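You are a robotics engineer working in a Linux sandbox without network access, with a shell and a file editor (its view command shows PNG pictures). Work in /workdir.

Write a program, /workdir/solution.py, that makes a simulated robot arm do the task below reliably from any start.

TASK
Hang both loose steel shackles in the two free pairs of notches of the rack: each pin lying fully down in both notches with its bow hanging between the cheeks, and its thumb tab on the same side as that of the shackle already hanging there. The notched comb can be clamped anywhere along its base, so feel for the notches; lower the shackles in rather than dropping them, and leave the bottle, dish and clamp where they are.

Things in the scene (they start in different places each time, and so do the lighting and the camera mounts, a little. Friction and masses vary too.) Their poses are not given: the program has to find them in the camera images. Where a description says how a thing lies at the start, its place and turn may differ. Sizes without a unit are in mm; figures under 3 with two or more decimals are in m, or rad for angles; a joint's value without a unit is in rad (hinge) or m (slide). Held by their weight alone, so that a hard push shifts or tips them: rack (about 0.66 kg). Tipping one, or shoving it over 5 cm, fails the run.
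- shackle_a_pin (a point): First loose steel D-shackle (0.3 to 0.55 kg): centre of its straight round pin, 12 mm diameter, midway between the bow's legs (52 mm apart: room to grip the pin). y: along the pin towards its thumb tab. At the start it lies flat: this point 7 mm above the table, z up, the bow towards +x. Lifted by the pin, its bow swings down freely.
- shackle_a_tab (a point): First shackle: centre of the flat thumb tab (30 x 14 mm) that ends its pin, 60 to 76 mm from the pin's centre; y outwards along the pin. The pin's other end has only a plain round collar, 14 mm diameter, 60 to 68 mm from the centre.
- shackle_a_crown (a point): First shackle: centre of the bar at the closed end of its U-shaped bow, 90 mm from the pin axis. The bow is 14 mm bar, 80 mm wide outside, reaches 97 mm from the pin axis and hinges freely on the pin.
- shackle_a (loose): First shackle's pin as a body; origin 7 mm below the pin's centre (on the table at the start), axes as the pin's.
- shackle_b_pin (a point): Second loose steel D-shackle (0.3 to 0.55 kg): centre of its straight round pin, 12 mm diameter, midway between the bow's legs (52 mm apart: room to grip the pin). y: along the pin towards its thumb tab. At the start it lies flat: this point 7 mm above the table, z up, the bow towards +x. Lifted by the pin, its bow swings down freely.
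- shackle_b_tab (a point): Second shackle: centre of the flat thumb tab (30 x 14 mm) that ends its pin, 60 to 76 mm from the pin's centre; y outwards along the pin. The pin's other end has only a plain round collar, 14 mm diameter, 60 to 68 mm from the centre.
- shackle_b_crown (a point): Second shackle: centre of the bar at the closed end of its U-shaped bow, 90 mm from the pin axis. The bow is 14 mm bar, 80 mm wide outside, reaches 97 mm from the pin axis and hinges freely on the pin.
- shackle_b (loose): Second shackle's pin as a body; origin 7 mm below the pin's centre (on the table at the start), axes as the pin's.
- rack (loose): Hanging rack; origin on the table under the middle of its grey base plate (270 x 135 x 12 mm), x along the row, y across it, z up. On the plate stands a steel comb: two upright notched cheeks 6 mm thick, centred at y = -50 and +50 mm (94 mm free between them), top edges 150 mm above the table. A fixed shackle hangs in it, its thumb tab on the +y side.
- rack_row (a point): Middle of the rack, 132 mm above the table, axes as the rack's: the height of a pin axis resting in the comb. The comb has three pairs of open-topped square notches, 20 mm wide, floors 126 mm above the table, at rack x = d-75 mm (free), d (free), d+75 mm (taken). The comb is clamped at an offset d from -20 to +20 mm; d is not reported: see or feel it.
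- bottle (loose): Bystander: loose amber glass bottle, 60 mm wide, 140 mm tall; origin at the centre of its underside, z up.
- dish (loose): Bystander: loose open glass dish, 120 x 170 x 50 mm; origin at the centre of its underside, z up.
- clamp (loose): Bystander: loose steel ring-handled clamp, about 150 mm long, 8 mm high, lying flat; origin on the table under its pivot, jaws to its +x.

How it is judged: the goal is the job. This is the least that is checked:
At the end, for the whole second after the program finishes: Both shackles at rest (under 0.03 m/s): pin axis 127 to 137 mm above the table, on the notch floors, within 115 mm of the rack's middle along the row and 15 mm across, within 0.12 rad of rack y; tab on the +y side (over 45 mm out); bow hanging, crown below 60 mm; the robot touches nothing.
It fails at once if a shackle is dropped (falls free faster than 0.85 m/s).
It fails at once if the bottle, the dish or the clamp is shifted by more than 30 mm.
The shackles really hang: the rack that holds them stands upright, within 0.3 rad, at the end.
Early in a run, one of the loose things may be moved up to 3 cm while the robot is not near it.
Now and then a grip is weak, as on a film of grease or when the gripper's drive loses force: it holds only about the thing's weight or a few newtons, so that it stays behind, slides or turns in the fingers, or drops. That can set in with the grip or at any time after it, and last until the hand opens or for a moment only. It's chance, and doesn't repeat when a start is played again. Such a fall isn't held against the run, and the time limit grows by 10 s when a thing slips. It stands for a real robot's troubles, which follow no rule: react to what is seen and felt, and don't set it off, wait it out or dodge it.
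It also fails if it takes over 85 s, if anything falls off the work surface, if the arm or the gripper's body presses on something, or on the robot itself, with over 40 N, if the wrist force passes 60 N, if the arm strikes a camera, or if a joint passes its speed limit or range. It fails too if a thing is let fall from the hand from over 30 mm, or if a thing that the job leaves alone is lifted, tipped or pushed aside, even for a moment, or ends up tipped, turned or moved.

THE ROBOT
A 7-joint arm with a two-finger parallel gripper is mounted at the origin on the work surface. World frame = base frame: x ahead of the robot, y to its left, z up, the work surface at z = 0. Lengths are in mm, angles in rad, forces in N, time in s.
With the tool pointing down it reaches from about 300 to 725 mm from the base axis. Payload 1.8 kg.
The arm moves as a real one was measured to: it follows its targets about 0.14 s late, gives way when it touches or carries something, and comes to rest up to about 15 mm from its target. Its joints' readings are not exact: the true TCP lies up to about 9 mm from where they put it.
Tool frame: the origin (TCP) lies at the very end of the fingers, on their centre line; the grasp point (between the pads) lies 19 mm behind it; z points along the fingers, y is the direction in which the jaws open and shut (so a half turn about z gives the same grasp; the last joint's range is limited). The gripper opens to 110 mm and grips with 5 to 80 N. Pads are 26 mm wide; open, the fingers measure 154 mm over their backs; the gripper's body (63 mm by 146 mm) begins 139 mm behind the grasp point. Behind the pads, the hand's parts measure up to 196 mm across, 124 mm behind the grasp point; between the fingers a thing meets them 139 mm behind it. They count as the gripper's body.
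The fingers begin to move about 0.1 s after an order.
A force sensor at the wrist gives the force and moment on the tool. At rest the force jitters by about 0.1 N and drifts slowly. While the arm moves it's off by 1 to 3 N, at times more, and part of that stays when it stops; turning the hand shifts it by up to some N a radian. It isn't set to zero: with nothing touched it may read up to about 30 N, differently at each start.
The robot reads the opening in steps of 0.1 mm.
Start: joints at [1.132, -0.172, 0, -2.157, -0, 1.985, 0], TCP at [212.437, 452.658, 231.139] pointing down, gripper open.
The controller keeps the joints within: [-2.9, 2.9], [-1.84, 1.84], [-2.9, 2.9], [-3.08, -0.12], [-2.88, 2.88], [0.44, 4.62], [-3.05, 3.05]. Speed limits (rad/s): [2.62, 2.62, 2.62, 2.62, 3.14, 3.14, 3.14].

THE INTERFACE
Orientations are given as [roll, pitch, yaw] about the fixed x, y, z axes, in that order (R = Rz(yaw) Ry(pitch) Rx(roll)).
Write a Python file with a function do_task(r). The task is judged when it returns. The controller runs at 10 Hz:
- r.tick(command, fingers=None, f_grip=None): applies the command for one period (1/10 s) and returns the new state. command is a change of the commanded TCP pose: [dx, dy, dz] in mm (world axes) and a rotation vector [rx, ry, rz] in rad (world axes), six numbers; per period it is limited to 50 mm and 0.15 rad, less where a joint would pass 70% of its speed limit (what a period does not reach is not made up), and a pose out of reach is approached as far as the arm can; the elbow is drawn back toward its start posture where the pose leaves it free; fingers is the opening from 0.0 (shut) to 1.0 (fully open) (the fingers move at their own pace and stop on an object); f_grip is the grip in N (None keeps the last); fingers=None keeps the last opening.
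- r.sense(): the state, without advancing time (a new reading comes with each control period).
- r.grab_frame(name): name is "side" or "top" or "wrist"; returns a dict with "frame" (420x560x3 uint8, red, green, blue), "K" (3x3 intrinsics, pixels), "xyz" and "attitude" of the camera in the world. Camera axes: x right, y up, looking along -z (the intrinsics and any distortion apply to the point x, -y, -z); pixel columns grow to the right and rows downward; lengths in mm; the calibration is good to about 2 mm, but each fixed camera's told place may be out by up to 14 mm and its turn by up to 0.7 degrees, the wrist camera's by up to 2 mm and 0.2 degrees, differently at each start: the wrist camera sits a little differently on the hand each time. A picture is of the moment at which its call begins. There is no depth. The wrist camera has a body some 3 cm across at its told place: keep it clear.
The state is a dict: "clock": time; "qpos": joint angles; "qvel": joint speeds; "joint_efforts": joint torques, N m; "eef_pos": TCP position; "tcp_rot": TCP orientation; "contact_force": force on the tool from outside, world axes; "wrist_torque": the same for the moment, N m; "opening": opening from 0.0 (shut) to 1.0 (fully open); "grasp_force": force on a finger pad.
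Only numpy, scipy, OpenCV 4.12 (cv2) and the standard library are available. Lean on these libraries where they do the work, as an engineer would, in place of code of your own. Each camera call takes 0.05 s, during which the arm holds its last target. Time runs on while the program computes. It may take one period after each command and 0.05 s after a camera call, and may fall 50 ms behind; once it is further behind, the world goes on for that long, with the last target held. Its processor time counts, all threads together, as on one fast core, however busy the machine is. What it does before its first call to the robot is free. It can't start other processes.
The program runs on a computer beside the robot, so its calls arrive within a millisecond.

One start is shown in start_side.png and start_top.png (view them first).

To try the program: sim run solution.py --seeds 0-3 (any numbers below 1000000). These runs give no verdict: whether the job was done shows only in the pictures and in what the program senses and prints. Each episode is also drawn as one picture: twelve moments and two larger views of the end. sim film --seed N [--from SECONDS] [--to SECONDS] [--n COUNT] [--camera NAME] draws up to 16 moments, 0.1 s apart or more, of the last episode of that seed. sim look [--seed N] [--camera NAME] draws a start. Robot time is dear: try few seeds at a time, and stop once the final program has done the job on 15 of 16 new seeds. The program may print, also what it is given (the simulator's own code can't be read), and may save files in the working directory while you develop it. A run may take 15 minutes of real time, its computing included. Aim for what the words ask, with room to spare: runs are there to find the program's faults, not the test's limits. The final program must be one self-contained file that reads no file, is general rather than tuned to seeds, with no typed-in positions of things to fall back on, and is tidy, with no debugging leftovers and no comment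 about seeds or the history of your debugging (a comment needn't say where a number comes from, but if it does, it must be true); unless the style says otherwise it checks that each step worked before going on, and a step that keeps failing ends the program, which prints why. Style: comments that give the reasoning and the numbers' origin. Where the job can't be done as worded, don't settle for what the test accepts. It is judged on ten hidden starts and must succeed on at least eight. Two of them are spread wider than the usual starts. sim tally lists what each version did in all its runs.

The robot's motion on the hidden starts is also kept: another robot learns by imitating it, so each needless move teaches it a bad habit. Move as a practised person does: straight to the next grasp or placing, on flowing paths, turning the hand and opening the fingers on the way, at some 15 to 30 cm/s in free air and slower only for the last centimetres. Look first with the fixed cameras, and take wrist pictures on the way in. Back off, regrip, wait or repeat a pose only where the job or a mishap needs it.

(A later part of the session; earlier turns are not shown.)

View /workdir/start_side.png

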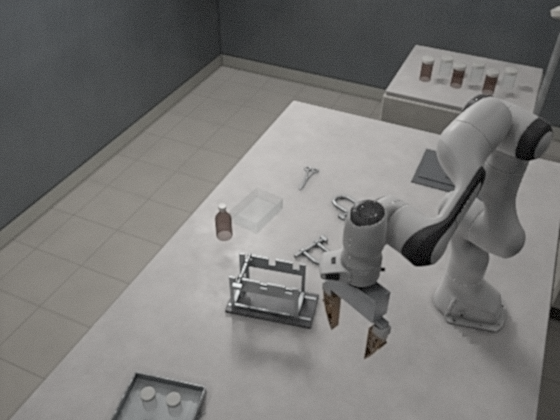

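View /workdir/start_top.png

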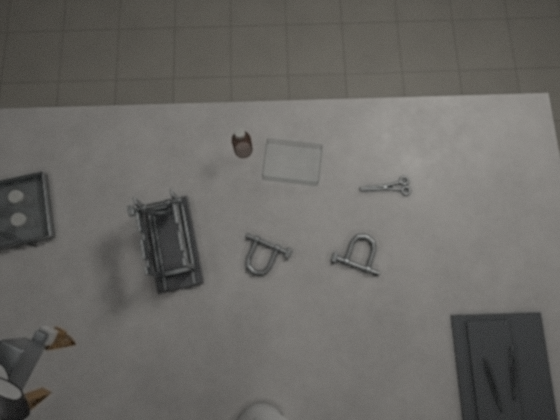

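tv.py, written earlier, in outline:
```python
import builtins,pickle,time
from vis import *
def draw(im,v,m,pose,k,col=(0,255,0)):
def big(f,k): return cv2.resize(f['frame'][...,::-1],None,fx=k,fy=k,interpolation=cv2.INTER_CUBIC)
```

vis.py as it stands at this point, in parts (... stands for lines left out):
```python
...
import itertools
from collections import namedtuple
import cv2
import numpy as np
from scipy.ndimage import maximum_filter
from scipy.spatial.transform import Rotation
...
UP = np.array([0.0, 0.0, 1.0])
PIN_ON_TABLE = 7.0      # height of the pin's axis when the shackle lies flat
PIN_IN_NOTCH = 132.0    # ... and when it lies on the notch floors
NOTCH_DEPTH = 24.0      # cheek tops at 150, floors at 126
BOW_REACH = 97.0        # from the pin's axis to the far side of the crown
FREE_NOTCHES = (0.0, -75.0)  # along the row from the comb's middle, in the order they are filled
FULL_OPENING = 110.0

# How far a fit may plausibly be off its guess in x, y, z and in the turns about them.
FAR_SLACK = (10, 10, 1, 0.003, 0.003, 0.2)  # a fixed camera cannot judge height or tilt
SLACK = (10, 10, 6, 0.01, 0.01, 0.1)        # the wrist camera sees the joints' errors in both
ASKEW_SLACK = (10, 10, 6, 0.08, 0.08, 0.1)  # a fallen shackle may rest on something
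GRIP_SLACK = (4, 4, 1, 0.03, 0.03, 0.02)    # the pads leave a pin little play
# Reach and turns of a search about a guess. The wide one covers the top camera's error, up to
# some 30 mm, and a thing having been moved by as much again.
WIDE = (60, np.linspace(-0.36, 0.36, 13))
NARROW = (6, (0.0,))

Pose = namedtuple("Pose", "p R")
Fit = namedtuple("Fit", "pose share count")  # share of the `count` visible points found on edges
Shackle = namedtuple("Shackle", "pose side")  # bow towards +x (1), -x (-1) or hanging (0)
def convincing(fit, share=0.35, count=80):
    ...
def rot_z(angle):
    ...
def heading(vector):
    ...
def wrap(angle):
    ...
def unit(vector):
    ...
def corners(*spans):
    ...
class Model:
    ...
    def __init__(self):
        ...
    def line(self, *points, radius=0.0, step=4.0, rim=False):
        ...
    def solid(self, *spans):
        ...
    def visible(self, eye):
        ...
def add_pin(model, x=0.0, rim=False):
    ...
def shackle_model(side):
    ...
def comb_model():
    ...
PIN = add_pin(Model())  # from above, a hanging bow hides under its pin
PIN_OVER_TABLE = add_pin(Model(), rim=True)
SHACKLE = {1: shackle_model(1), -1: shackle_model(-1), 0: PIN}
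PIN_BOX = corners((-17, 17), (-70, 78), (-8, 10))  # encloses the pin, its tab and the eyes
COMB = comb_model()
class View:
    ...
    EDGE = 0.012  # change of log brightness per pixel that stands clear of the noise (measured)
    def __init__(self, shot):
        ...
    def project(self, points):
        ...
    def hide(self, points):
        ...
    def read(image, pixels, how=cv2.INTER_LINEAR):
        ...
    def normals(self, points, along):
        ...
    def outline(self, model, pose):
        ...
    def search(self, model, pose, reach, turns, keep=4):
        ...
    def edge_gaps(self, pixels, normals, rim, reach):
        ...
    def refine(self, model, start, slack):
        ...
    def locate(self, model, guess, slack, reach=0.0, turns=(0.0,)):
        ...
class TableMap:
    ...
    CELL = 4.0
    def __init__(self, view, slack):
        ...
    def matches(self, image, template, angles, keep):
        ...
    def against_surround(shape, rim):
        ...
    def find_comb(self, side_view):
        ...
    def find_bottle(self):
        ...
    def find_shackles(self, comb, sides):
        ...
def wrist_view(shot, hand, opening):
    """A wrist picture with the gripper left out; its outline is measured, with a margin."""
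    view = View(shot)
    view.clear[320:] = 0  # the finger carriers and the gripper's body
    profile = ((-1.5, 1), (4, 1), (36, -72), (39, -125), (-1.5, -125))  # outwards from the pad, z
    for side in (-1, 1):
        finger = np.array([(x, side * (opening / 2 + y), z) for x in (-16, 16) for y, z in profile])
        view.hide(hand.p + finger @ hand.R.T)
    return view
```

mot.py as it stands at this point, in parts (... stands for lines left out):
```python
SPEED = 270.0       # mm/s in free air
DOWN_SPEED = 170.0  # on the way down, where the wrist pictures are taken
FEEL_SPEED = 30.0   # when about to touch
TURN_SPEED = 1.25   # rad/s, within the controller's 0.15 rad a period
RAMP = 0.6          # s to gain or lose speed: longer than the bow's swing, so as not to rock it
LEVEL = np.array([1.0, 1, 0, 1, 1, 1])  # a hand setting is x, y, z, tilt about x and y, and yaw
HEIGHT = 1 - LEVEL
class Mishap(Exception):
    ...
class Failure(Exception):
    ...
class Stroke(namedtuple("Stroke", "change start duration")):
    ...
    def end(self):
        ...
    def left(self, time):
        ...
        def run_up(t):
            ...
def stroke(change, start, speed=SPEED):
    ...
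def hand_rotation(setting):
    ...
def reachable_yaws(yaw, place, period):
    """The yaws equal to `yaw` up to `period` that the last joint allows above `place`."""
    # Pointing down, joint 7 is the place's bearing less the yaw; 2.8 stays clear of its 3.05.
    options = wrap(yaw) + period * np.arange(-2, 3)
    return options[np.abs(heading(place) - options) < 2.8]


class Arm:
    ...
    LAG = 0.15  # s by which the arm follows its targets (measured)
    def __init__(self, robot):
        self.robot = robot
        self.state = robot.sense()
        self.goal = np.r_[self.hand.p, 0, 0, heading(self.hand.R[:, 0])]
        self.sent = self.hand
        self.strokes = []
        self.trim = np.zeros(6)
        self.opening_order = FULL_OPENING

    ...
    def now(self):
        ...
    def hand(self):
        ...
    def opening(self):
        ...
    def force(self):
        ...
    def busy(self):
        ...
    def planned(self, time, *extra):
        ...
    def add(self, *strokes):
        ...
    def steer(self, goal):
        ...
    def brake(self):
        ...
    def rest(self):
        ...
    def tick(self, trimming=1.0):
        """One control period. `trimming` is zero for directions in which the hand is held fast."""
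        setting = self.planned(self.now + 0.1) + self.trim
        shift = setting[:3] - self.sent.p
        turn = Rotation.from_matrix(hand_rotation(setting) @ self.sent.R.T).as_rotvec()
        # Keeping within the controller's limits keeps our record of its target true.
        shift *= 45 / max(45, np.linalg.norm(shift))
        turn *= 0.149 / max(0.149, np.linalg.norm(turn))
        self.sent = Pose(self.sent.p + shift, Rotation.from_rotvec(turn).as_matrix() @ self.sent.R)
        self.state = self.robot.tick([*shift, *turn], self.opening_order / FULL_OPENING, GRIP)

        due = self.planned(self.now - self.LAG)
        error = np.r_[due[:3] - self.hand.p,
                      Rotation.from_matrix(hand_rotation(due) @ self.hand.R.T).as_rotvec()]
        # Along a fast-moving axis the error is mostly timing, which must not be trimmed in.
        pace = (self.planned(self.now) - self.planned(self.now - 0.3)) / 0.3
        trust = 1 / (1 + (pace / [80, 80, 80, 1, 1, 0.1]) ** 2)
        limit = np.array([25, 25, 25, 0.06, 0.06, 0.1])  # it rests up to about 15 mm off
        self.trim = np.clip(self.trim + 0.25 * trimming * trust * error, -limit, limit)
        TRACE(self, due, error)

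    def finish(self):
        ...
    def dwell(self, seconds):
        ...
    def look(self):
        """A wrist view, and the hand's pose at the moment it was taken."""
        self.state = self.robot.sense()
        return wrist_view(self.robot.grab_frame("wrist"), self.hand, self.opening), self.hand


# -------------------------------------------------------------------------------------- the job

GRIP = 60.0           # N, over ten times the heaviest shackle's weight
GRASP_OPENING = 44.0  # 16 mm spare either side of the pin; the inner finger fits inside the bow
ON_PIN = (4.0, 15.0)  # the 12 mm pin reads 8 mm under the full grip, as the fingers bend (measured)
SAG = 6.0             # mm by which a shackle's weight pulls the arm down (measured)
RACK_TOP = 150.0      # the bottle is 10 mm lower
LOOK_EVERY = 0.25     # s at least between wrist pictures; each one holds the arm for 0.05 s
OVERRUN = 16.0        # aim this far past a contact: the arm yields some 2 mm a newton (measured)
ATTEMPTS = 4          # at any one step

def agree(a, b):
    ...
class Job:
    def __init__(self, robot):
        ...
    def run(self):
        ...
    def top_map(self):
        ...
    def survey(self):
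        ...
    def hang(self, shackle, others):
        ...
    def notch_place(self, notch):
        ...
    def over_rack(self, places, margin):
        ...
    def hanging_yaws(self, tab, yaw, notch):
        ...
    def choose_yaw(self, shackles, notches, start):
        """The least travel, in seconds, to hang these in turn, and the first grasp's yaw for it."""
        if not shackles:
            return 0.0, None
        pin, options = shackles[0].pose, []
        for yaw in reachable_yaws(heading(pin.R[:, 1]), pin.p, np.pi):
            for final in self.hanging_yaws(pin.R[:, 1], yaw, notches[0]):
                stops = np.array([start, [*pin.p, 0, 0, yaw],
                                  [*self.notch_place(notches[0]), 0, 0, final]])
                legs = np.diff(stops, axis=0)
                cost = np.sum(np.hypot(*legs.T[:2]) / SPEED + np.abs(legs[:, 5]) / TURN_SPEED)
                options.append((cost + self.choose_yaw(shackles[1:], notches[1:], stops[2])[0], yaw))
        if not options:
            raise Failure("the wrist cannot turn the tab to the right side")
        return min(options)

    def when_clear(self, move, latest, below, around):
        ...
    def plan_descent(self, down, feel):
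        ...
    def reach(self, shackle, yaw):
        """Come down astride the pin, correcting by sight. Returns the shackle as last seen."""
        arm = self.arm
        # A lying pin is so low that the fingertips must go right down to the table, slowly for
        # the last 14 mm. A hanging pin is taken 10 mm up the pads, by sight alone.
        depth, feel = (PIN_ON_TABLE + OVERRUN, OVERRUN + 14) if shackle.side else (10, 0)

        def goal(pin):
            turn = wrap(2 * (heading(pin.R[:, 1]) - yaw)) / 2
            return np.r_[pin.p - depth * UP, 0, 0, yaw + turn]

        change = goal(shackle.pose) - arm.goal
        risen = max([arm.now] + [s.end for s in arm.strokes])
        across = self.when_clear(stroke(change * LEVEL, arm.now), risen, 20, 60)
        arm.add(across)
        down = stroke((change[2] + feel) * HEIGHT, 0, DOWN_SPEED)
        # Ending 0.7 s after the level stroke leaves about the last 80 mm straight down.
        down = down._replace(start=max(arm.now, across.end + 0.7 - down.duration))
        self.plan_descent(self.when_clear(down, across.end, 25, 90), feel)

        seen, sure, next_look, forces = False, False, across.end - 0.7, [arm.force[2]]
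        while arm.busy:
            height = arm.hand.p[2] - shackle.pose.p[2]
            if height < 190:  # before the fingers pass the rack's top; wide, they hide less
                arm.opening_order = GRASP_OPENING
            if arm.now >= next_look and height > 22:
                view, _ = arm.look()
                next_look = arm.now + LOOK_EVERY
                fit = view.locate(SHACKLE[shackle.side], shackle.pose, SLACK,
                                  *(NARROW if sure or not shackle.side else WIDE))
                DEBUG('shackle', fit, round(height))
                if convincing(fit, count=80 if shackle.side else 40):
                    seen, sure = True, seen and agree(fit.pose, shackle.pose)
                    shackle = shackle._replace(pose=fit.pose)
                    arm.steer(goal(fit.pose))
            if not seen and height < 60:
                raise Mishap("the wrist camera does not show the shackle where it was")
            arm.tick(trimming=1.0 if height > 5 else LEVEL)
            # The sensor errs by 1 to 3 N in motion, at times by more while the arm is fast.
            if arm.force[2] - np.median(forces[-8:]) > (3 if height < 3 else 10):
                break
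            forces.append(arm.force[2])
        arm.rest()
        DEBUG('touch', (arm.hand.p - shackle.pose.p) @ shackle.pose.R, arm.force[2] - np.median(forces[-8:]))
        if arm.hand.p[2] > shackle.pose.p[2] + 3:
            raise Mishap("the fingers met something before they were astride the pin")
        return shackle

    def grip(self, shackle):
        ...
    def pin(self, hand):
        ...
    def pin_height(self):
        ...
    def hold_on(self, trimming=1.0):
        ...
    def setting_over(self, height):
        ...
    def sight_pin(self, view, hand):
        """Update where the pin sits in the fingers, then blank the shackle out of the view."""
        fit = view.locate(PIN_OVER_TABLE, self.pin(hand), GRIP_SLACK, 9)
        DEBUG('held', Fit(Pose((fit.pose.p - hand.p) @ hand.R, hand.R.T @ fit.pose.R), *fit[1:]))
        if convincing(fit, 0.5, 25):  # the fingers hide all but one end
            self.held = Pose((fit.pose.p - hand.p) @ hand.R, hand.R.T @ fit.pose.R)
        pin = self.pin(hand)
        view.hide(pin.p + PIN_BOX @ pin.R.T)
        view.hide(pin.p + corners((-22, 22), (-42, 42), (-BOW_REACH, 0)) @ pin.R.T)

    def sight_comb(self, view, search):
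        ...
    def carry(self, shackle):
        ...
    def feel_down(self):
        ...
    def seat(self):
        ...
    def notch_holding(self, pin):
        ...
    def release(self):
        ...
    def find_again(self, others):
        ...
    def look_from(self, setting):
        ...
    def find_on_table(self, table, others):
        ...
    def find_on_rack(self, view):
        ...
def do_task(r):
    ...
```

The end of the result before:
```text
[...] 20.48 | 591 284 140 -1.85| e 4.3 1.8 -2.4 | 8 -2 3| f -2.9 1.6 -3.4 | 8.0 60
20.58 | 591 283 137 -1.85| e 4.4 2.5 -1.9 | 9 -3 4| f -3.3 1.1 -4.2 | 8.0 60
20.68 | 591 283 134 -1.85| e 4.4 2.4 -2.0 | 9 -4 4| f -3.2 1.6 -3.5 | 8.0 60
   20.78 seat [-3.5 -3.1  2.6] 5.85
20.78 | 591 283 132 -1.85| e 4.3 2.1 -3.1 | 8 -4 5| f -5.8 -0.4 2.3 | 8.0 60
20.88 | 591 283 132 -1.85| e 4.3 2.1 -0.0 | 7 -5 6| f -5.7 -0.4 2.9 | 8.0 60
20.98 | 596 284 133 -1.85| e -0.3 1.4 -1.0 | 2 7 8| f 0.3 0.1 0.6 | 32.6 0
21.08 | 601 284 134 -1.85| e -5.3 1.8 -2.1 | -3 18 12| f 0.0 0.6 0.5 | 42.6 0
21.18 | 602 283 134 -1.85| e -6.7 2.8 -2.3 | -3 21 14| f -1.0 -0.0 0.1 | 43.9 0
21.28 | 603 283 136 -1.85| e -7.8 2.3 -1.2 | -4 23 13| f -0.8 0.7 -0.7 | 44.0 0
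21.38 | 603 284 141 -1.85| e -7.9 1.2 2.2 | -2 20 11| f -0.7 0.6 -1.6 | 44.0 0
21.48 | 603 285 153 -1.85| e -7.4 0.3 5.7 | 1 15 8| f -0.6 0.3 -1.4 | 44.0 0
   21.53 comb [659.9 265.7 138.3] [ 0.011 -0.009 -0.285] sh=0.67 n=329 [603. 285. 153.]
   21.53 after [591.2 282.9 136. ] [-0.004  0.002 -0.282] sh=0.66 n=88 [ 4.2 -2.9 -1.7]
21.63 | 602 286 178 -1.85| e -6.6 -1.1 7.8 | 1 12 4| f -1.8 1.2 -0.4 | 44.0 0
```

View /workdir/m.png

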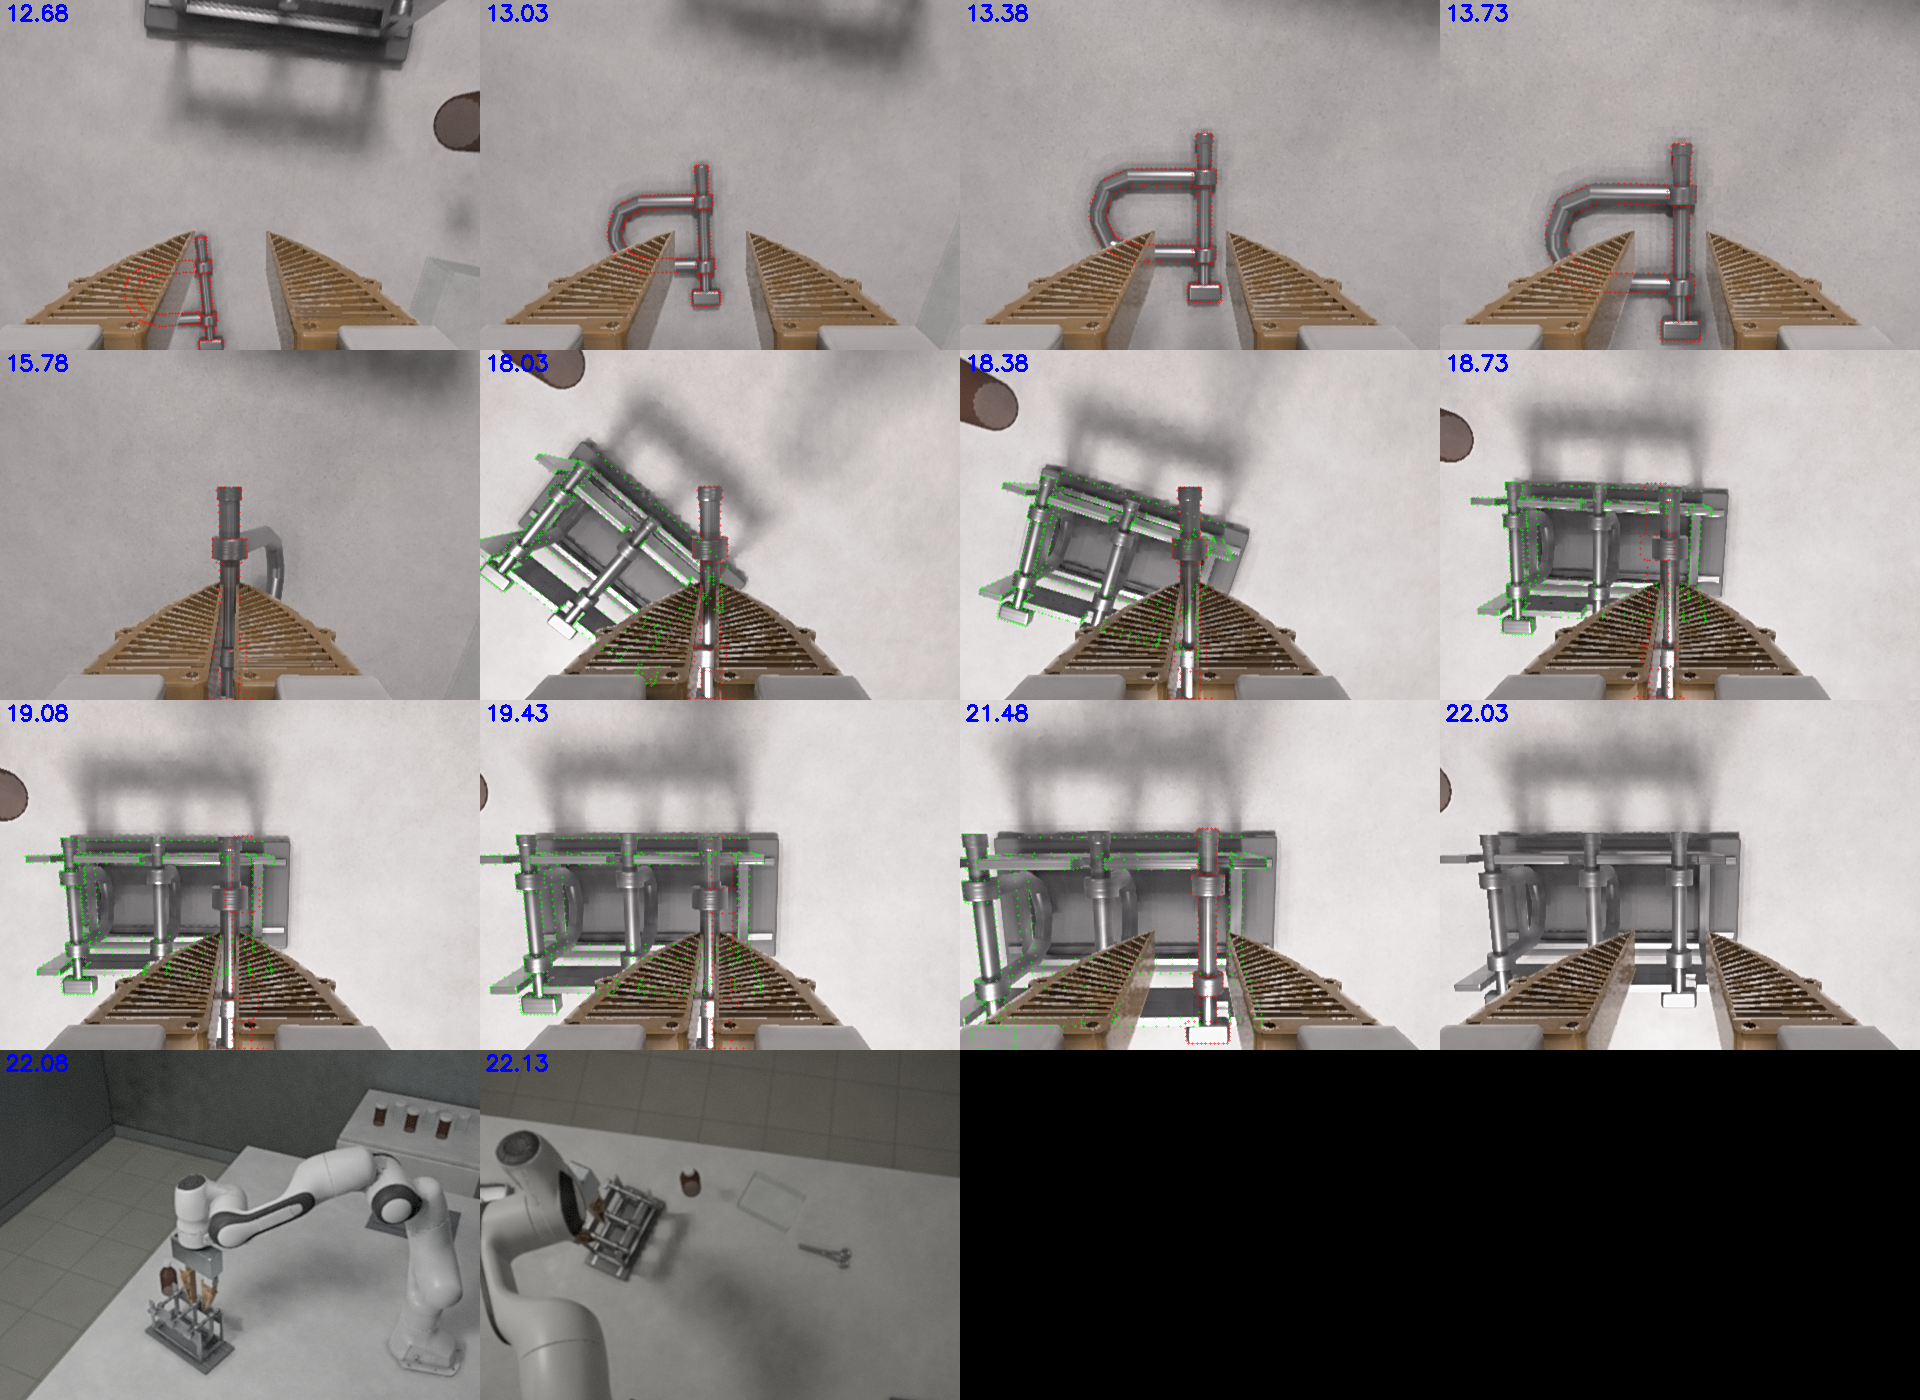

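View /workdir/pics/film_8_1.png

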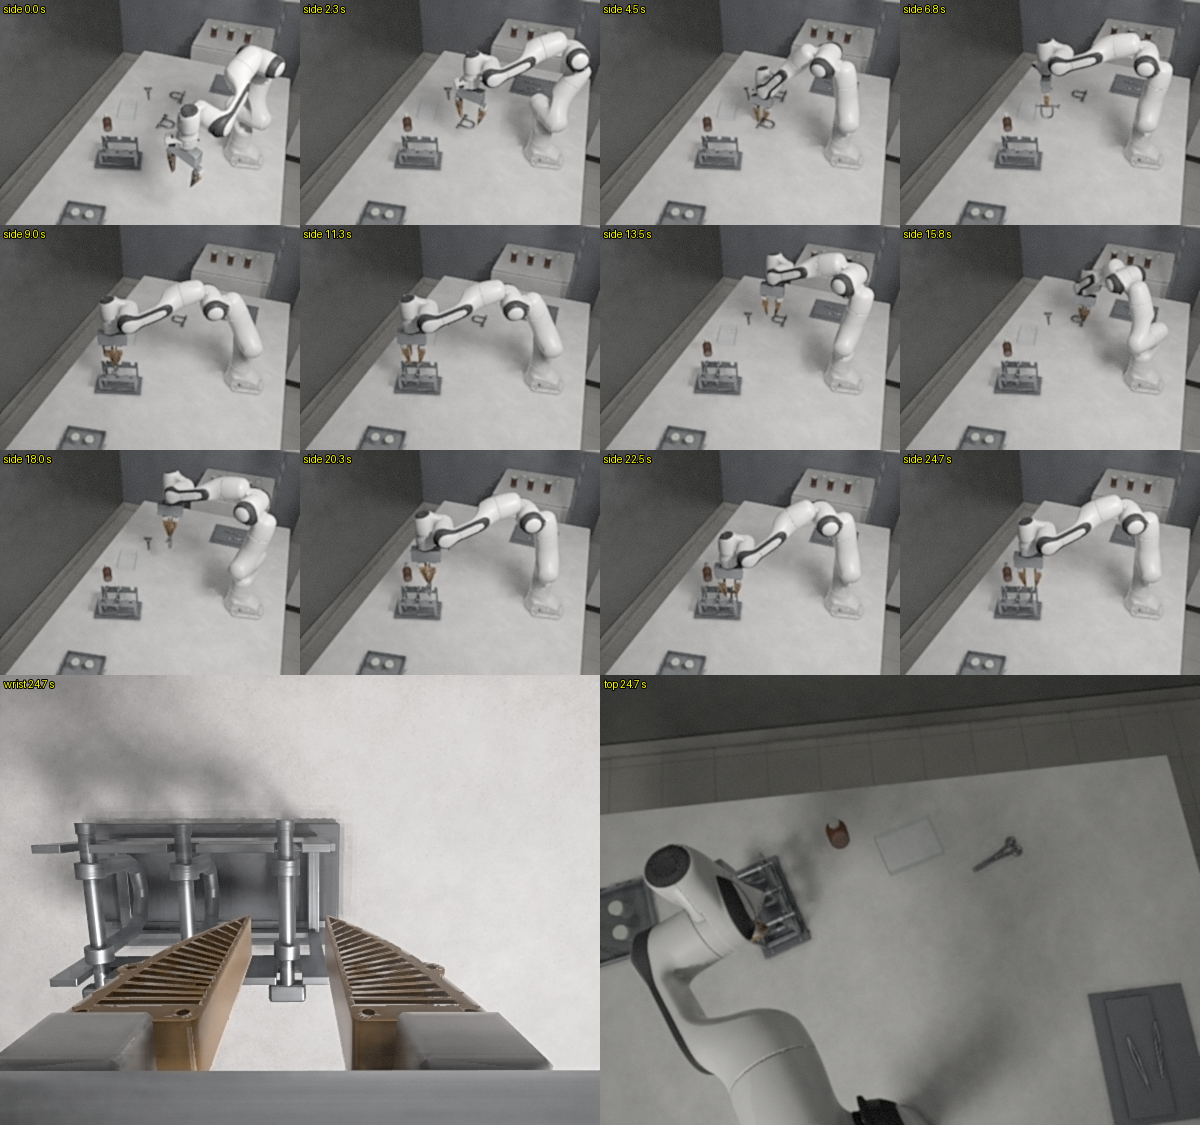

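```bash
cd /workdir; cat > id.py <<'E'
import pickle,glob,numpy as np
from scipy.spatial.transform import Rotation as Rot
np.set_printoptions(precision=4,suppress=True,linewidth=170)
DH=[(0,333,0),(0,0,-1),(0,316,1),(82.5,0,1),(-82.5,384,-1),(0,0,1),(88,0,1)]
def jac(q,tcp):
    R=np.eye(3);p=np.zeros(3);c=[]
    for (a,d,al),t in zip(DH,q):
        p=p+a*R[:,0];R=R@Rot.from_euler('XZ',[al*np.pi/2,t]).as_matrix();p=p+d*R[:,2];c.append(np.r_[np.cross(R[:,2],tcp-p),R[:,2]])
    return np.array(c).T,(tcp-p)@R
W=np.array([1,1,1,300,300,100.]);S=np.array([1e-3]*3+[1]*3)
runs=[]
for f in sorted(glob.glob('data/r_*.pkl')):
    tr=pickle.load(open(f,'rb'))['tr']
    t=np.array([x[0]['clock'] for x in tr]);q=np.array([x[0]['qpos'] for x in tr]);due,e,trim=[np.array([x[k] for x in tr]) for k in(1,2,3)]
    J=np.array([jac(x[0]['qpos'],x[0]['eef_pos'])[0] for x in tr]);held=np.array([x[0]['opening']<.12 for x in tr])
    print(jac(q[50],tr[50][0]['eef_pos'])[1],q.min(0).round(2),q.max(0).round(2))
    v=np.gradient(due,t,axis=0);qd=np.array([np.linalg.pinv(j*S[:,None])@(x*S) for j,x in zip(J,v)])
    print('  qd err',(qd-np.gradient(q,t,axis=0)).std(0),qd.std(0))
    raw=e+(np.roll(trim,1,0)+np.roll(trim,2,0)+np.roll(trim,3,0))/3
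    ok=(due[:,2]>12)&(np.abs(v*W).max(1)>15)
    runs.append((t,J,qd,raw,held,ok,e))
for eps in(.005,.02,.05):
 for use in('f','fl','flm'):
  X=[];Y=[]
  for t,J,qd,raw,held,ok,e in runs:
    F={'f':np.tanh(qd/eps),'l':qd,'m':np.gradient(qd,t,axis=0)}
    A=np.concatenate([J*F[k][:,None,:] for k in use]+[(J*(J[:,2,:]*held[:,None]/500)[:,None,:])[:,:,[1,3,5]]],2)
    X.append((A*W[:,None])[ok]);Y.append((raw*W)[ok])
  X=np.concatenate(X);Y=np.concatenate(Y);c=np.linalg.lstsq(X.reshape(-1,X.shape[2]),Y.ravel(),rcond=None)[0]
  print(eps,use,np.sqrt((Y**2).mean(0)).round(1),(Y-X@c).std(0).round(1),'\n    ',c)
E
python3 id.py
```

```text
[  0.    0.  348.3] [-0.61 -0.51 -0.67 -2.44 -0.22  1.69 -1.79] [ 1.13  0.53  0.37 -1.2   0.18  2.54  1.76]
  qd err [0.0839 0.07   0.0879 0.0836 0.0318 0.0476 0.0447] [0.1368 0.2484 0.1792 0.2426 0.1025 0.2091 0.5292]
[  0.   -0.  348.3] [-0.18 -0.58 -0.7  -2.49 -0.26  1.65 -1.99] [ 1.13  0.58  0.15 -1.09  0.25  2.54  2.33]
  qd err [0.0787 0.0678 0.0802 0.0829 0.0356 0.0458 0.0331] [0.1257 0.2467 0.1608 0.2744 0.1144 0.2271 0.5782]
[ -0.   -0.  348.3] [-0.45 -0.62 -0.47 -2.54 -0.18  1.82 -1.91] [ 1.13  0.57  0.28 -1.6   0.21  2.52  0.51]
  qd err [0.0695 0.0604 0.0728 0.0653 0.0323 0.0388 0.0335] [0.1512 0.2399 0.1454 0.2054 0.09   0.1964 0.3283]
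[  0.    0.  348.3] [-0.16 -0.79 -0.89 -2.61 -0.38  1.75 -2.36] [ 1.13  0.41  0.27 -1.39  0.23  2.56  2.4 ]
  qd err [0.1051 0.0687 0.1037 0.0701 0.0519 0.0443 0.0488] [0.1179 0.2582 0.2187 0.2329 0.1489 0.2405 0.7162]
[  0.    0.  348.3] [-0.35 -0.67 -0.78 -2.55 -0.31  1.78 -2.47] [ 1.13  0.57  0.18 -1.47  0.3   2.54  1.94]
  qd err [0.0901 0.0704 0.0907 0.0735 0.0501 0.0435 0.0621] [0.1396 0.2529 0.1785 0.2281 0.1441 0.2107 0.6373]
0.005 f [6.9 5.1 9.6 4.3 4.5 1.6] [6.  4.8 3.1 4.1 3.3 1.3] 
     [-0.005   0.003  -0.0017  0.0039  0.005   0.0051  0.0071  0.0112  0.0106 -0.0533]
0.005 fl [6.9 5.1 9.6 4.3 4.5 1.6] [4.1 4.  3.6 3.9 2.9 1.3] 
     [-0.0036 -0.0021 -0.0004 -0.002   0.0075 -0.0008  0.0092 -0.0106  0.0542 -0.0069  0.0542 -0.0137  0.0558 -0.0046  0.0103  0.007  -0.0402]
0.005 flm [6.9 5.1 9.6 4.3 4.5 1.6] [3.9 3.7 3.6 3.7 2.9 1.1] 
     [-0.0028 -0.0022 -0.0004 -0.0021  0.0075 -0.0015  0.01   -0.006   0.0536 -0.0158  0.0529 -0.0017  0.0554 -0.0055  0.0012 -0.0039 -0.0083 -0.0058 -0.0165 -0.0076 -0.0102
  0.0101  0.007  -0.0369]
0.02 f [6.9 5.1 9.6 4.3 4.5 1.6] [6.  4.8 3.1 4.1 3.4 1.3] 
     [-0.0056  0.0034 -0.0017  0.0044  0.0057  0.0058  0.0073  0.0114  0.0104 -0.0527]
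0.02 fl [6.9 5.1 9.6 4.3 4.5 1.6] [4.1 4.  3.6 3.9 2.9 1.3] 
     [-0.0048 -0.0024 -0.0004 -0.002   0.0105 -0.0007  0.0107 -0.0043  0.055  -0.0071  0.0543 -0.0251  0.0556 -0.0063  0.0104  0.0068 -0.0398]
0.02 flm [6.9 5.1 9.6 4.3 4.5 1.6] [3.9 3.7 3.6 3.7 2.9 1.1] 
     [-0.0036 -0.0026 -0.0004 -0.0021  0.0104 -0.0014  0.0118 -0.0012  0.0545 -0.0161  0.0529 -0.0135  0.0551 -0.0073  0.0008 -0.0039 -0.0076 -0.0058 -0.0167 -0.0075 -0.0101
  0.0103  0.0068 -0.0366]
0.05 f [6.9 5.1 9.6 4.3 4.5 1.6] [5.9 4.6 3.1 4.2 3.4 1.3] 
     [-0.0061  0.0044 -0.0019  0.0055  0.0061  0.0072  0.0073  0.0114  0.0097 -0.052 ]
0.05 fl [6.9 5.1 9.6 4.3 4.5 1.6] [4.1 3.9 3.5 4.  2.8 1.3] 
     [-0.0063 -0.0034 -0.0014 -0.0023  0.015  -0.0002  0.0122  0.002   0.0575 -0.0034  0.0552 -0.0384  0.0537 -0.0079  0.0107  0.0065 -0.0388]
0.05 flm [6.9 5.1 9.6 4.3 4.5 1.6] [3.9 3.7 3.6 3.8 2.8 1.1] 
     [-0.0047 -0.0036 -0.0014 -0.0023  0.0145 -0.0008  0.0133  0.0032  0.0571 -0.0125  0.0537 -0.026   0.0531 -0.009   0.0006 -0.0039 -0.007  -0.0057 -0.0166 -0.0074 -0.01
  0.0105  0.0065 -0.0355]
```

```bash
cd /workdir; cat > id2.py <<'E'
import pickle,glob,numpy as np
np.set_printoptions(precision=1,suppress=True,linewidth=170)
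R=[]
for f in sorted(glob.glob('data/r_*.pkl')):
    tr=pickle.load(open(f,'rb'))['tr']
    t=np.array([x[0]['clock'] for x in tr]);q=np.array([x[0]['qpos'] for x in tr]);due,e,trim=[np.array([x[k] for x in tr]) for k in(1,2,3)]
    held=np.array([x[0]['opening']<.12 for x in tr]);v=np.gradient(due,t,axis=0)
    raw=e+.25*np.roll(trim,1,0)+.55*np.roll(trim,2,0)+.2*np.roll(trim,3,0);R.append((due,v,raw,held))
    print('%.2f'%np.abs(q[:,6]-np.arctan2(due[:,1],due[:,0])+due[:,5]).max())
for ki in(0,.1,.18,.25,.35):
 for kp in(0,.3,.6):
  for mode in(0,1):
    A=[];B=[];C=[]
    for due,v,raw,held in R:
        I=np.zeros(6);T=[I]*3
        for d,vv,r,h in zip(due,v,raw,held):
            e=r-.25*T[-1]-.55*T[-2]-.2*T[-3]
            w=1/(1+((vv if mode==0 else np.hypot(*vv[:2]))/80)**2);I=I+ki*w*e;T.append(I+kp*w*e)
            if vv[2]<-5:
                if not h and 8<d[2]<30:A.append(np.hypot(*e[:2]))
                if h and 190<d[2]<230:B.append(np.hypot(*e[:2]))
                if h and 162<d[2]<175:C.append(np.hypot(*e[:2]))
    print(ki,kp,mode,*[np.array([np.mean(x),np.max(x)]) for x in(A,B,C)])
due,v,raw,held=R[0]
for i in range(68,92):print(due[i,:3],raw[i,:3],raw[i,3:]*1000)
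E
python3 id2.py
```

```text
0.19
0.22
0.15
0.33
0.27
0 0 0 [3.  9.2] [3.  8.1] [3.5 9.9]
0 0 1 [3.  9.2] [3.  8.1] [3.5 9.9]
0 0.3 0 [2.4 7.6] [2.6 7. ] [2.8 7.8]
0 0.3 1 [2.4 7.6] [2.6 6.9] [2.8 7.8]
0 0.6 0 [2.  6.6] [2.6 6.7] [2.2 6.4]
0 0.6 1 [2.1 6.6] [2.5 6.3] [2.2 6.4]
0.1 0 0 [ 4.4 11.6] [ 5.8 12.5] [ 3.1 12. ]
0.1 0 1 [3.5 9.6] [3.2 8.6] [2.4 8.9]
0.1 0.3 0 [3.5 9.6] [ 4.3 10.1] [2.2 8.7]
0.1 0.3 1 [2.8 8.1] [2.9 7.4] [2.1 6.7]
0.1 0.6 0 [2.9 8.3] [3.6 8.5] [1.8 7. ]
0.1 0.6 1 [2.4 7.3] [2.6 6.2] [1.8 5.6]
0.18 0 0 [4.4 9.9] [ 7.3 14.5] [ 2.5 10.4]
0.18 0 1 [3.5 8.5] [ 4.4 10.3] [1.9 8.5]
0.18 0.3 0 [3.5 8.7] [ 5.4 11.4] [1.8 7.8]
0.18 0.3 1 [2.9 7.3] [3.6 8.5] [1.6 6.1]
0.18 0.6 0 [3. 8.] [4.3 9.4] [1.6 6.5]
0.18 0.6 1 [2.5 6.8] [2.9 6.7] [1.5 5.2]
0.25 0 0 [3.8 7.9] [ 7.2 14.6] [1.7 7.8]
0.25 0 1 [3.3 7.2] [ 5.3 11.8] [1.6 7.2]
0.25 0.3 0 [3.2 7.4] [ 5.5 11.5] [1.3 6.3]
0.25 0.3 1 [2.7 6.5] [4.1 9.3] [1.4 5.2]
0.25 0.6 0 [2.8 7.2] [4.5 9.6] [1.4 5.7]
0.25 0.6 1 [2.4 6.3] [3.2 7.6] [1.4 4.8]
0.35 0 0 [3.1 7.6] [ 6.2 13.3] [1.9 4. ]
0.35 0 1 [3.  7.3] [ 5.9 12.8] [1.8 4.5]
0.35 0.3 0 [2.6 5.9] [ 5.  11.1] [1.3 4. ]
0.35 0.3 1 [2.4 6. ] [ 4.4 10.2] [1.4 3.6]
0.35 0.6 0 [2.4 6.1] [4.4 9.6] [1.2 4.3]
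0.35 0.6 1 [2.2 5.7] [3.4 8.6] [1.3 4.1]
[585.3 195.5 259.9] [ 8.3 -2.4 12.3] [-9.8 -6.4 -2. ]
[594.6 233.4 259.9] [10.6  3.9 12.3] [-13.6  -9.  -80.1]
[599.4 252.2 260. ] [10.8  6.4 10.8] [-14.  -12.6 -89.8]
[613.4 275.2 262.9] [14.7  2.  10.8] [-16.  -14.4 -97.6]
[623.3 285.5 265.5] [16.6 -0.5 11.8] [-16.6 -17.2 -70.2]
[627.1 292.6 266.3] [12.4 -1.8 12.7] [-17.1 -16.1 -48.2]
[628.2 296.6 264.9] [ 6.3 -3.  14.8] [-16.5 -14.9 -30.8]
[628.2 296.8 260.7] [ 5.5 -2.2 15.1] [-14.5 -20.  -22.2]
[628.2 296.6 253.2] [ 3.8 -1.6 13.1] [-12.9 -23.5 -17.9]
[628.1 296.4 236.7] [ 0.7 -2.1  8.2] [-13.1 -22.5 -14.8]
[628.1 296.4 223.8] [-2.6 -3.6  7.9] [-14.4 -19.8 -14.1]
[628.2 296.3 211. ] [-4.5 -4.8 11. ] [-14.4 -19.7 -13.5]
[628.2 296.2 191.7] [-3.8 -5.4 14. ] [-12.2 -23.9 -13.8]
[628.4 296.3 179.8] [-4.4 -5.8 14.2] [-11.7 -24.5 -13.4]
[632.2 297.9 169.7] [-0.8 -4.3 13.9] [-10.8 -26.   -8.4]
[636.3 299.5 159.3] [ 3.2 -2.3 12.1] [ -9.9 -26.6  -2.4]
[636.2 299.5 155.2] [ 2.9 -2.3 11.2] [-10.1 -25.4  -0.5]
[636.2 299.4 152. ] [ 3.5 -1.8 10.4] [-10.1 -24.6   2.2]
[636.2 299.4 148.8] [ 4.4 -1.4  9.5] [ -9.8 -24.1   5. ]
[636.2 299.4 145.8] [ 5.9 -0.9  8.8] [ -8.6 -25.8   7.8]
[636.2 299.4 142.8] [ 7.1 -0.6  8.6] [ -7.5 -27.3  10.3]
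[636.2 299.4 139.8] [ 8.2 -0.3  8.8] [ -6.1 -29.4  12.9]
[636.2 299.4 136.8] [ 9.3 -0.   9.3] [ -4.5 -31.9  15.4]
[636.2 299.4 133.8] [10.4  0.4  9.7] [ -2.8 -34.7  16.7]
```

```bash
cd /workdir; python3 - <<'E'
def rep(a,b):
    global s
    assert a in s,a
    s=s.replace(a,b)
s=open('vis.py').read()
s=s[:s.index("    view.clear[320:]")]+'''    view.clear[372:] = 0  # the gripper's body
    finger = ((-1.5, 1), (4, 1), (36, -72), (39, -125), (-1.5, -125))  # outwards from the pad, z
    carrier = ((0, -116), (70, -116), (70, -150), (0, -150))
    for side, profile in itertools.product((-1, 1), (finger, carrier)):
        part = np.array([(x, side * (opening / 2 + y), z) for x in (-16, 16) for y, z in profile])
        view.hide(hand.p + part @ hand.R.T)
    return view
'''
rep("GRIP_SLACK = (4, 4, 1, 0.03, 0.03, 0.02) ","GRIP_SLACK = (3, 3, 1, 0.03, 0.03, 0.01) ")
open('vis.py','w').write(s)
s=open('mot.py').read()
rep("        self.trim = np.zeros(6)\n","        self.trim = np.zeros(6)   # the summed error\n        self.nudge = np.zeros(6)  # a share of the latest error, which damps the trim\n")
rep("+ self.trim\n","+ self.trim + self.nudge\n")
rep('''        # Along a fast-moving axis the error is mostly timing, which must not be trimmed in.''','''        # The errors of fast travel pass by themselves; trimming them in would overshoot later.''')
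rep('''        trust = 1 / (1 + (pace / [80, 80, 80, 1, 1, 0.1]) ** 2)
''','''        pace[[0, 1, 3, 4]] = np.hypot(*pace[:2])
        trust = 1 / (1 + (pace / [80, 80, 80, 80, 80, 0.1]) ** 2)
''')
rep('''0.25 * trimming * trust * error, -limit, limit)
''','''0.22 * trimming * trust * error, -limit, limit)
        self.nudge = 0.5 * trust * error  # both gains suit a delay of two periods
''')
rep("GRIP = 60.0           # N, over ten times","GRIP = 40.0           # N, over seven times")
rep("ON_PIN = (4.0, 15.0)  # the 12 mm pin reads 8 mm under the full grip, as the fingers bend (measured)","ON_PIN = (3.0, 15.0)  # under the full grip the 12 mm pin reads as little as 7 mm (measured)")
rep('''; 2.8 stays clear of its 3.05.''','''; it stops at 3.05.''')
rep("joint 7 is the","joint 7 is about the")
rep("< 2.8]","< 3.0]")
rep('''                options.append((cost''','''                # The elbow's swing adds up to 0.3 rad to joint 7 (measured), so shun its ends.
                cost += sum(20 * max(0, abs(heading(stop) - stop[5]) - 2.6) for stop in stops[1:])
                options.append((cost''')
a=s.index("        fit = view.locate(PIN_OVER_TABLE");b=s.index("        pin = self.pin(hand)\n        view.hide")
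s=s[:a]+'''        # The fingers hide all but one end, too little to tell from the rack's steel behind it.
        if not self.over_rack(hand.p, 60):
            fit = view.refine(PIN_OVER_TABLE, self.pin(hand), GRIP_SLACK)
            held = Pose((fit.pose.p - hand.p) @ hand.R, hand.R.T @ fit.pose.R)
            DEBUG('held', Fit(held, *fit[1:]))
            # It is midway between the pads, give or take the camera's 2 mm and 0.2 degrees.
            if convincing(fit, 0.5, 25) and abs(held.p[1]) < 3:
                self.held = held
'''+s[b:]
rep("arm.hand.p[2] > shackle.pose.p[2] + 3","arm.hand.p[2] > shackle.pose.p[2] + 5")
open('mot.py','w').write(s)
E
cat > ev.py <<'E'
from tv import *
import glob
builtins.DEBUG=lambda *a:0
tiny=(1,1,.3,.001,.001,.01)
for fn in sorted(glob.glob('data/r_*.pkl')):
    L=pickle.load(open(fn,'rb'))
    if L['fr'][1]['name']!='side':continue
    T,S=View(L['fr'][0]),View(L['fr'][1]);c=TableMap(T,FAR_SLACK).find_comb(S).pose
    o=[]
    for v in(T,S):
        for fl in(0,np.pi):
            p=v.locate(COMB,Pose(c.p,rot_z(fl)@c.R),FAR_SLACK,60)
            o+=[p.share,v.refine(PIN,Pose(p.pose.p+75*p.pose.R[:,0],p.pose.R),tiny).share,v.refine(PIN_OVER_TABLE,Pose(p.pose.p+75*p.pose.R[:,0],p.pose.R),tiny).share]
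    print(fn,np.reshape(o,(4,3)).round(2).tolist())
    A=[];B=[]
    for j,n,p,R,sh,cn in L['fits']:
        f=L['fr'][j];s=f['s']
        if f['name']!='wrist':continue
        v=wrist_view(f,Pose(s['eef_pos'],Rotation.from_euler('xyz',s['tcp_rot']).as_matrix()),s['opening']*110)
        if n=='S1':
            a=v.locate(SHACKLE[1],Pose(p,R),SLACK,*WIDE);b=v.locate(SHACKLE[1],Pose(p,rot_z(1.57)@R),SLACK,*WIDE);m=v.locate(SHACKLE[-1],Pose(p,R*[-1,-1,1]),SLACK,*NARROW)
            A.append('%.2f/%d:%.2f/%d:m%.2f'%(a.share,a.count,b.share,b.count,m.share))
        if n=='COMB':
            B.append('%.2f:%.2f'%(sh,v.locate(COMB,Pose(p,R*[-1,-1,1]),SLACK,*NARROW).share))
    print(' ',*A);print(' ',*B)
E
python3 ev.py
```

```text
data/r_332518.pkl [[0.48, 0.53, 0.18], [0.38, 0.18, 0.17], [0.55, 0.48, 0.27], [0.46, 0.09, 0.09]]
  0.66/174:0.19/161:m0.64 0.66/219:0.18/210:m0.57 0.54/194:0.19/193:m0.47 0.56/183:0.15/170:m0.44 0.63/167:0.29/100:m0.66 0.68/221:0.20/221:m0.58 0.56/202:0.24/190:m0.52 0.62/185:0.20/186:m0.48
  0.63:0.65 0.61:0.56 0.63:0.54 0.67:0.58 0.73:0.50 0.71:0.51 0.69:0.59 0.83:0.91 0.68:0.64 0.64:0.61 0.64:0.57 0.68:0.58 0.66:0.60 0.63:0.55
data/r_337350.pkl [[0.56, 0.46, 0.13], [0.44, 0.13, 0.14], [0.44, 0.33, 0.29], [0.41, 0.1, 0.08]]
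  0.66/96:0.30/99:m0.42 0.56/168:0.23/144:m0.48 0.63/190:0.24/144:m0.52 0.59/186:0.22/134:m0.46 0.71/109:0.31/108:m0.54 0.68/180:0.22/183:m0.53 0.69/197:0.18/193:m0.54 0.63/183:0.21/180:m0.47
  0.66:0.57 0.63:0.52 0.63:0.54 0.64:0.50 0.66:0.54 0.72:0.59 0.72:0.62 0.72:0.68 0.63:0.60 0.65:0.58 0.65:0.61 0.69:0.56 0.67:0.52
data/r_350848.pkl [[0.55, 0.51, 0.23], [0.46, 0.16, 0.11], [0.49, 0.31, 0.2], [0.43, 0.11, 0.09]]
  0.50/213:0.20/221:m0.44 0.49/214:0.19/210:m0.50 0.63/188:0.27/187:m0.55 0.59/184:0.22/185:m0.54 0.52/221:0.20/221:m0.49 0.52/206:0.18/221:m0.46 0.52/197:0.20/191:m0.51 0.47/184:0.25/184:m0.40
  0.68:0.70 0.70:0.62 0.71:0.61 0.77:0.56 0.76:0.53 0.75:0.52 0.74:0.60 0.69:0.72 0.63:0.64 0.70:0.62 0.71:0.61 0.68:0.59 0.70:0.59 0.70:0.56
data/r_365324.pkl [[0.49, 0.4, 0.18], [0.46, 0.26, 0.16], [0.55, 0.37, 0.28], [0.45, 0.08, 0.04]]
  0.58/217:0.17/221:m0.49 0.54/219:0.16/221:m0.47 0.59/191:0.21/189:m0.46 0.50/185:0.23/185:m0.39 0.38/221:0.20/221:m0.41 0.48/211:0.22/217:m0.41 0.46/196:0.22/178:m0.45 0.52/187:0.24/188:m0.43
  0.68:0.73 0.66:0.61 0.76:0.58 0.68:0.50 0.71:0.52 0.70:0.54 0.69:0.55 0.71:0.70 0.70:0.57 0.70:0.63 0.64:0.61 0.70:0.68 0.71:0.49 0.65:0.54
```

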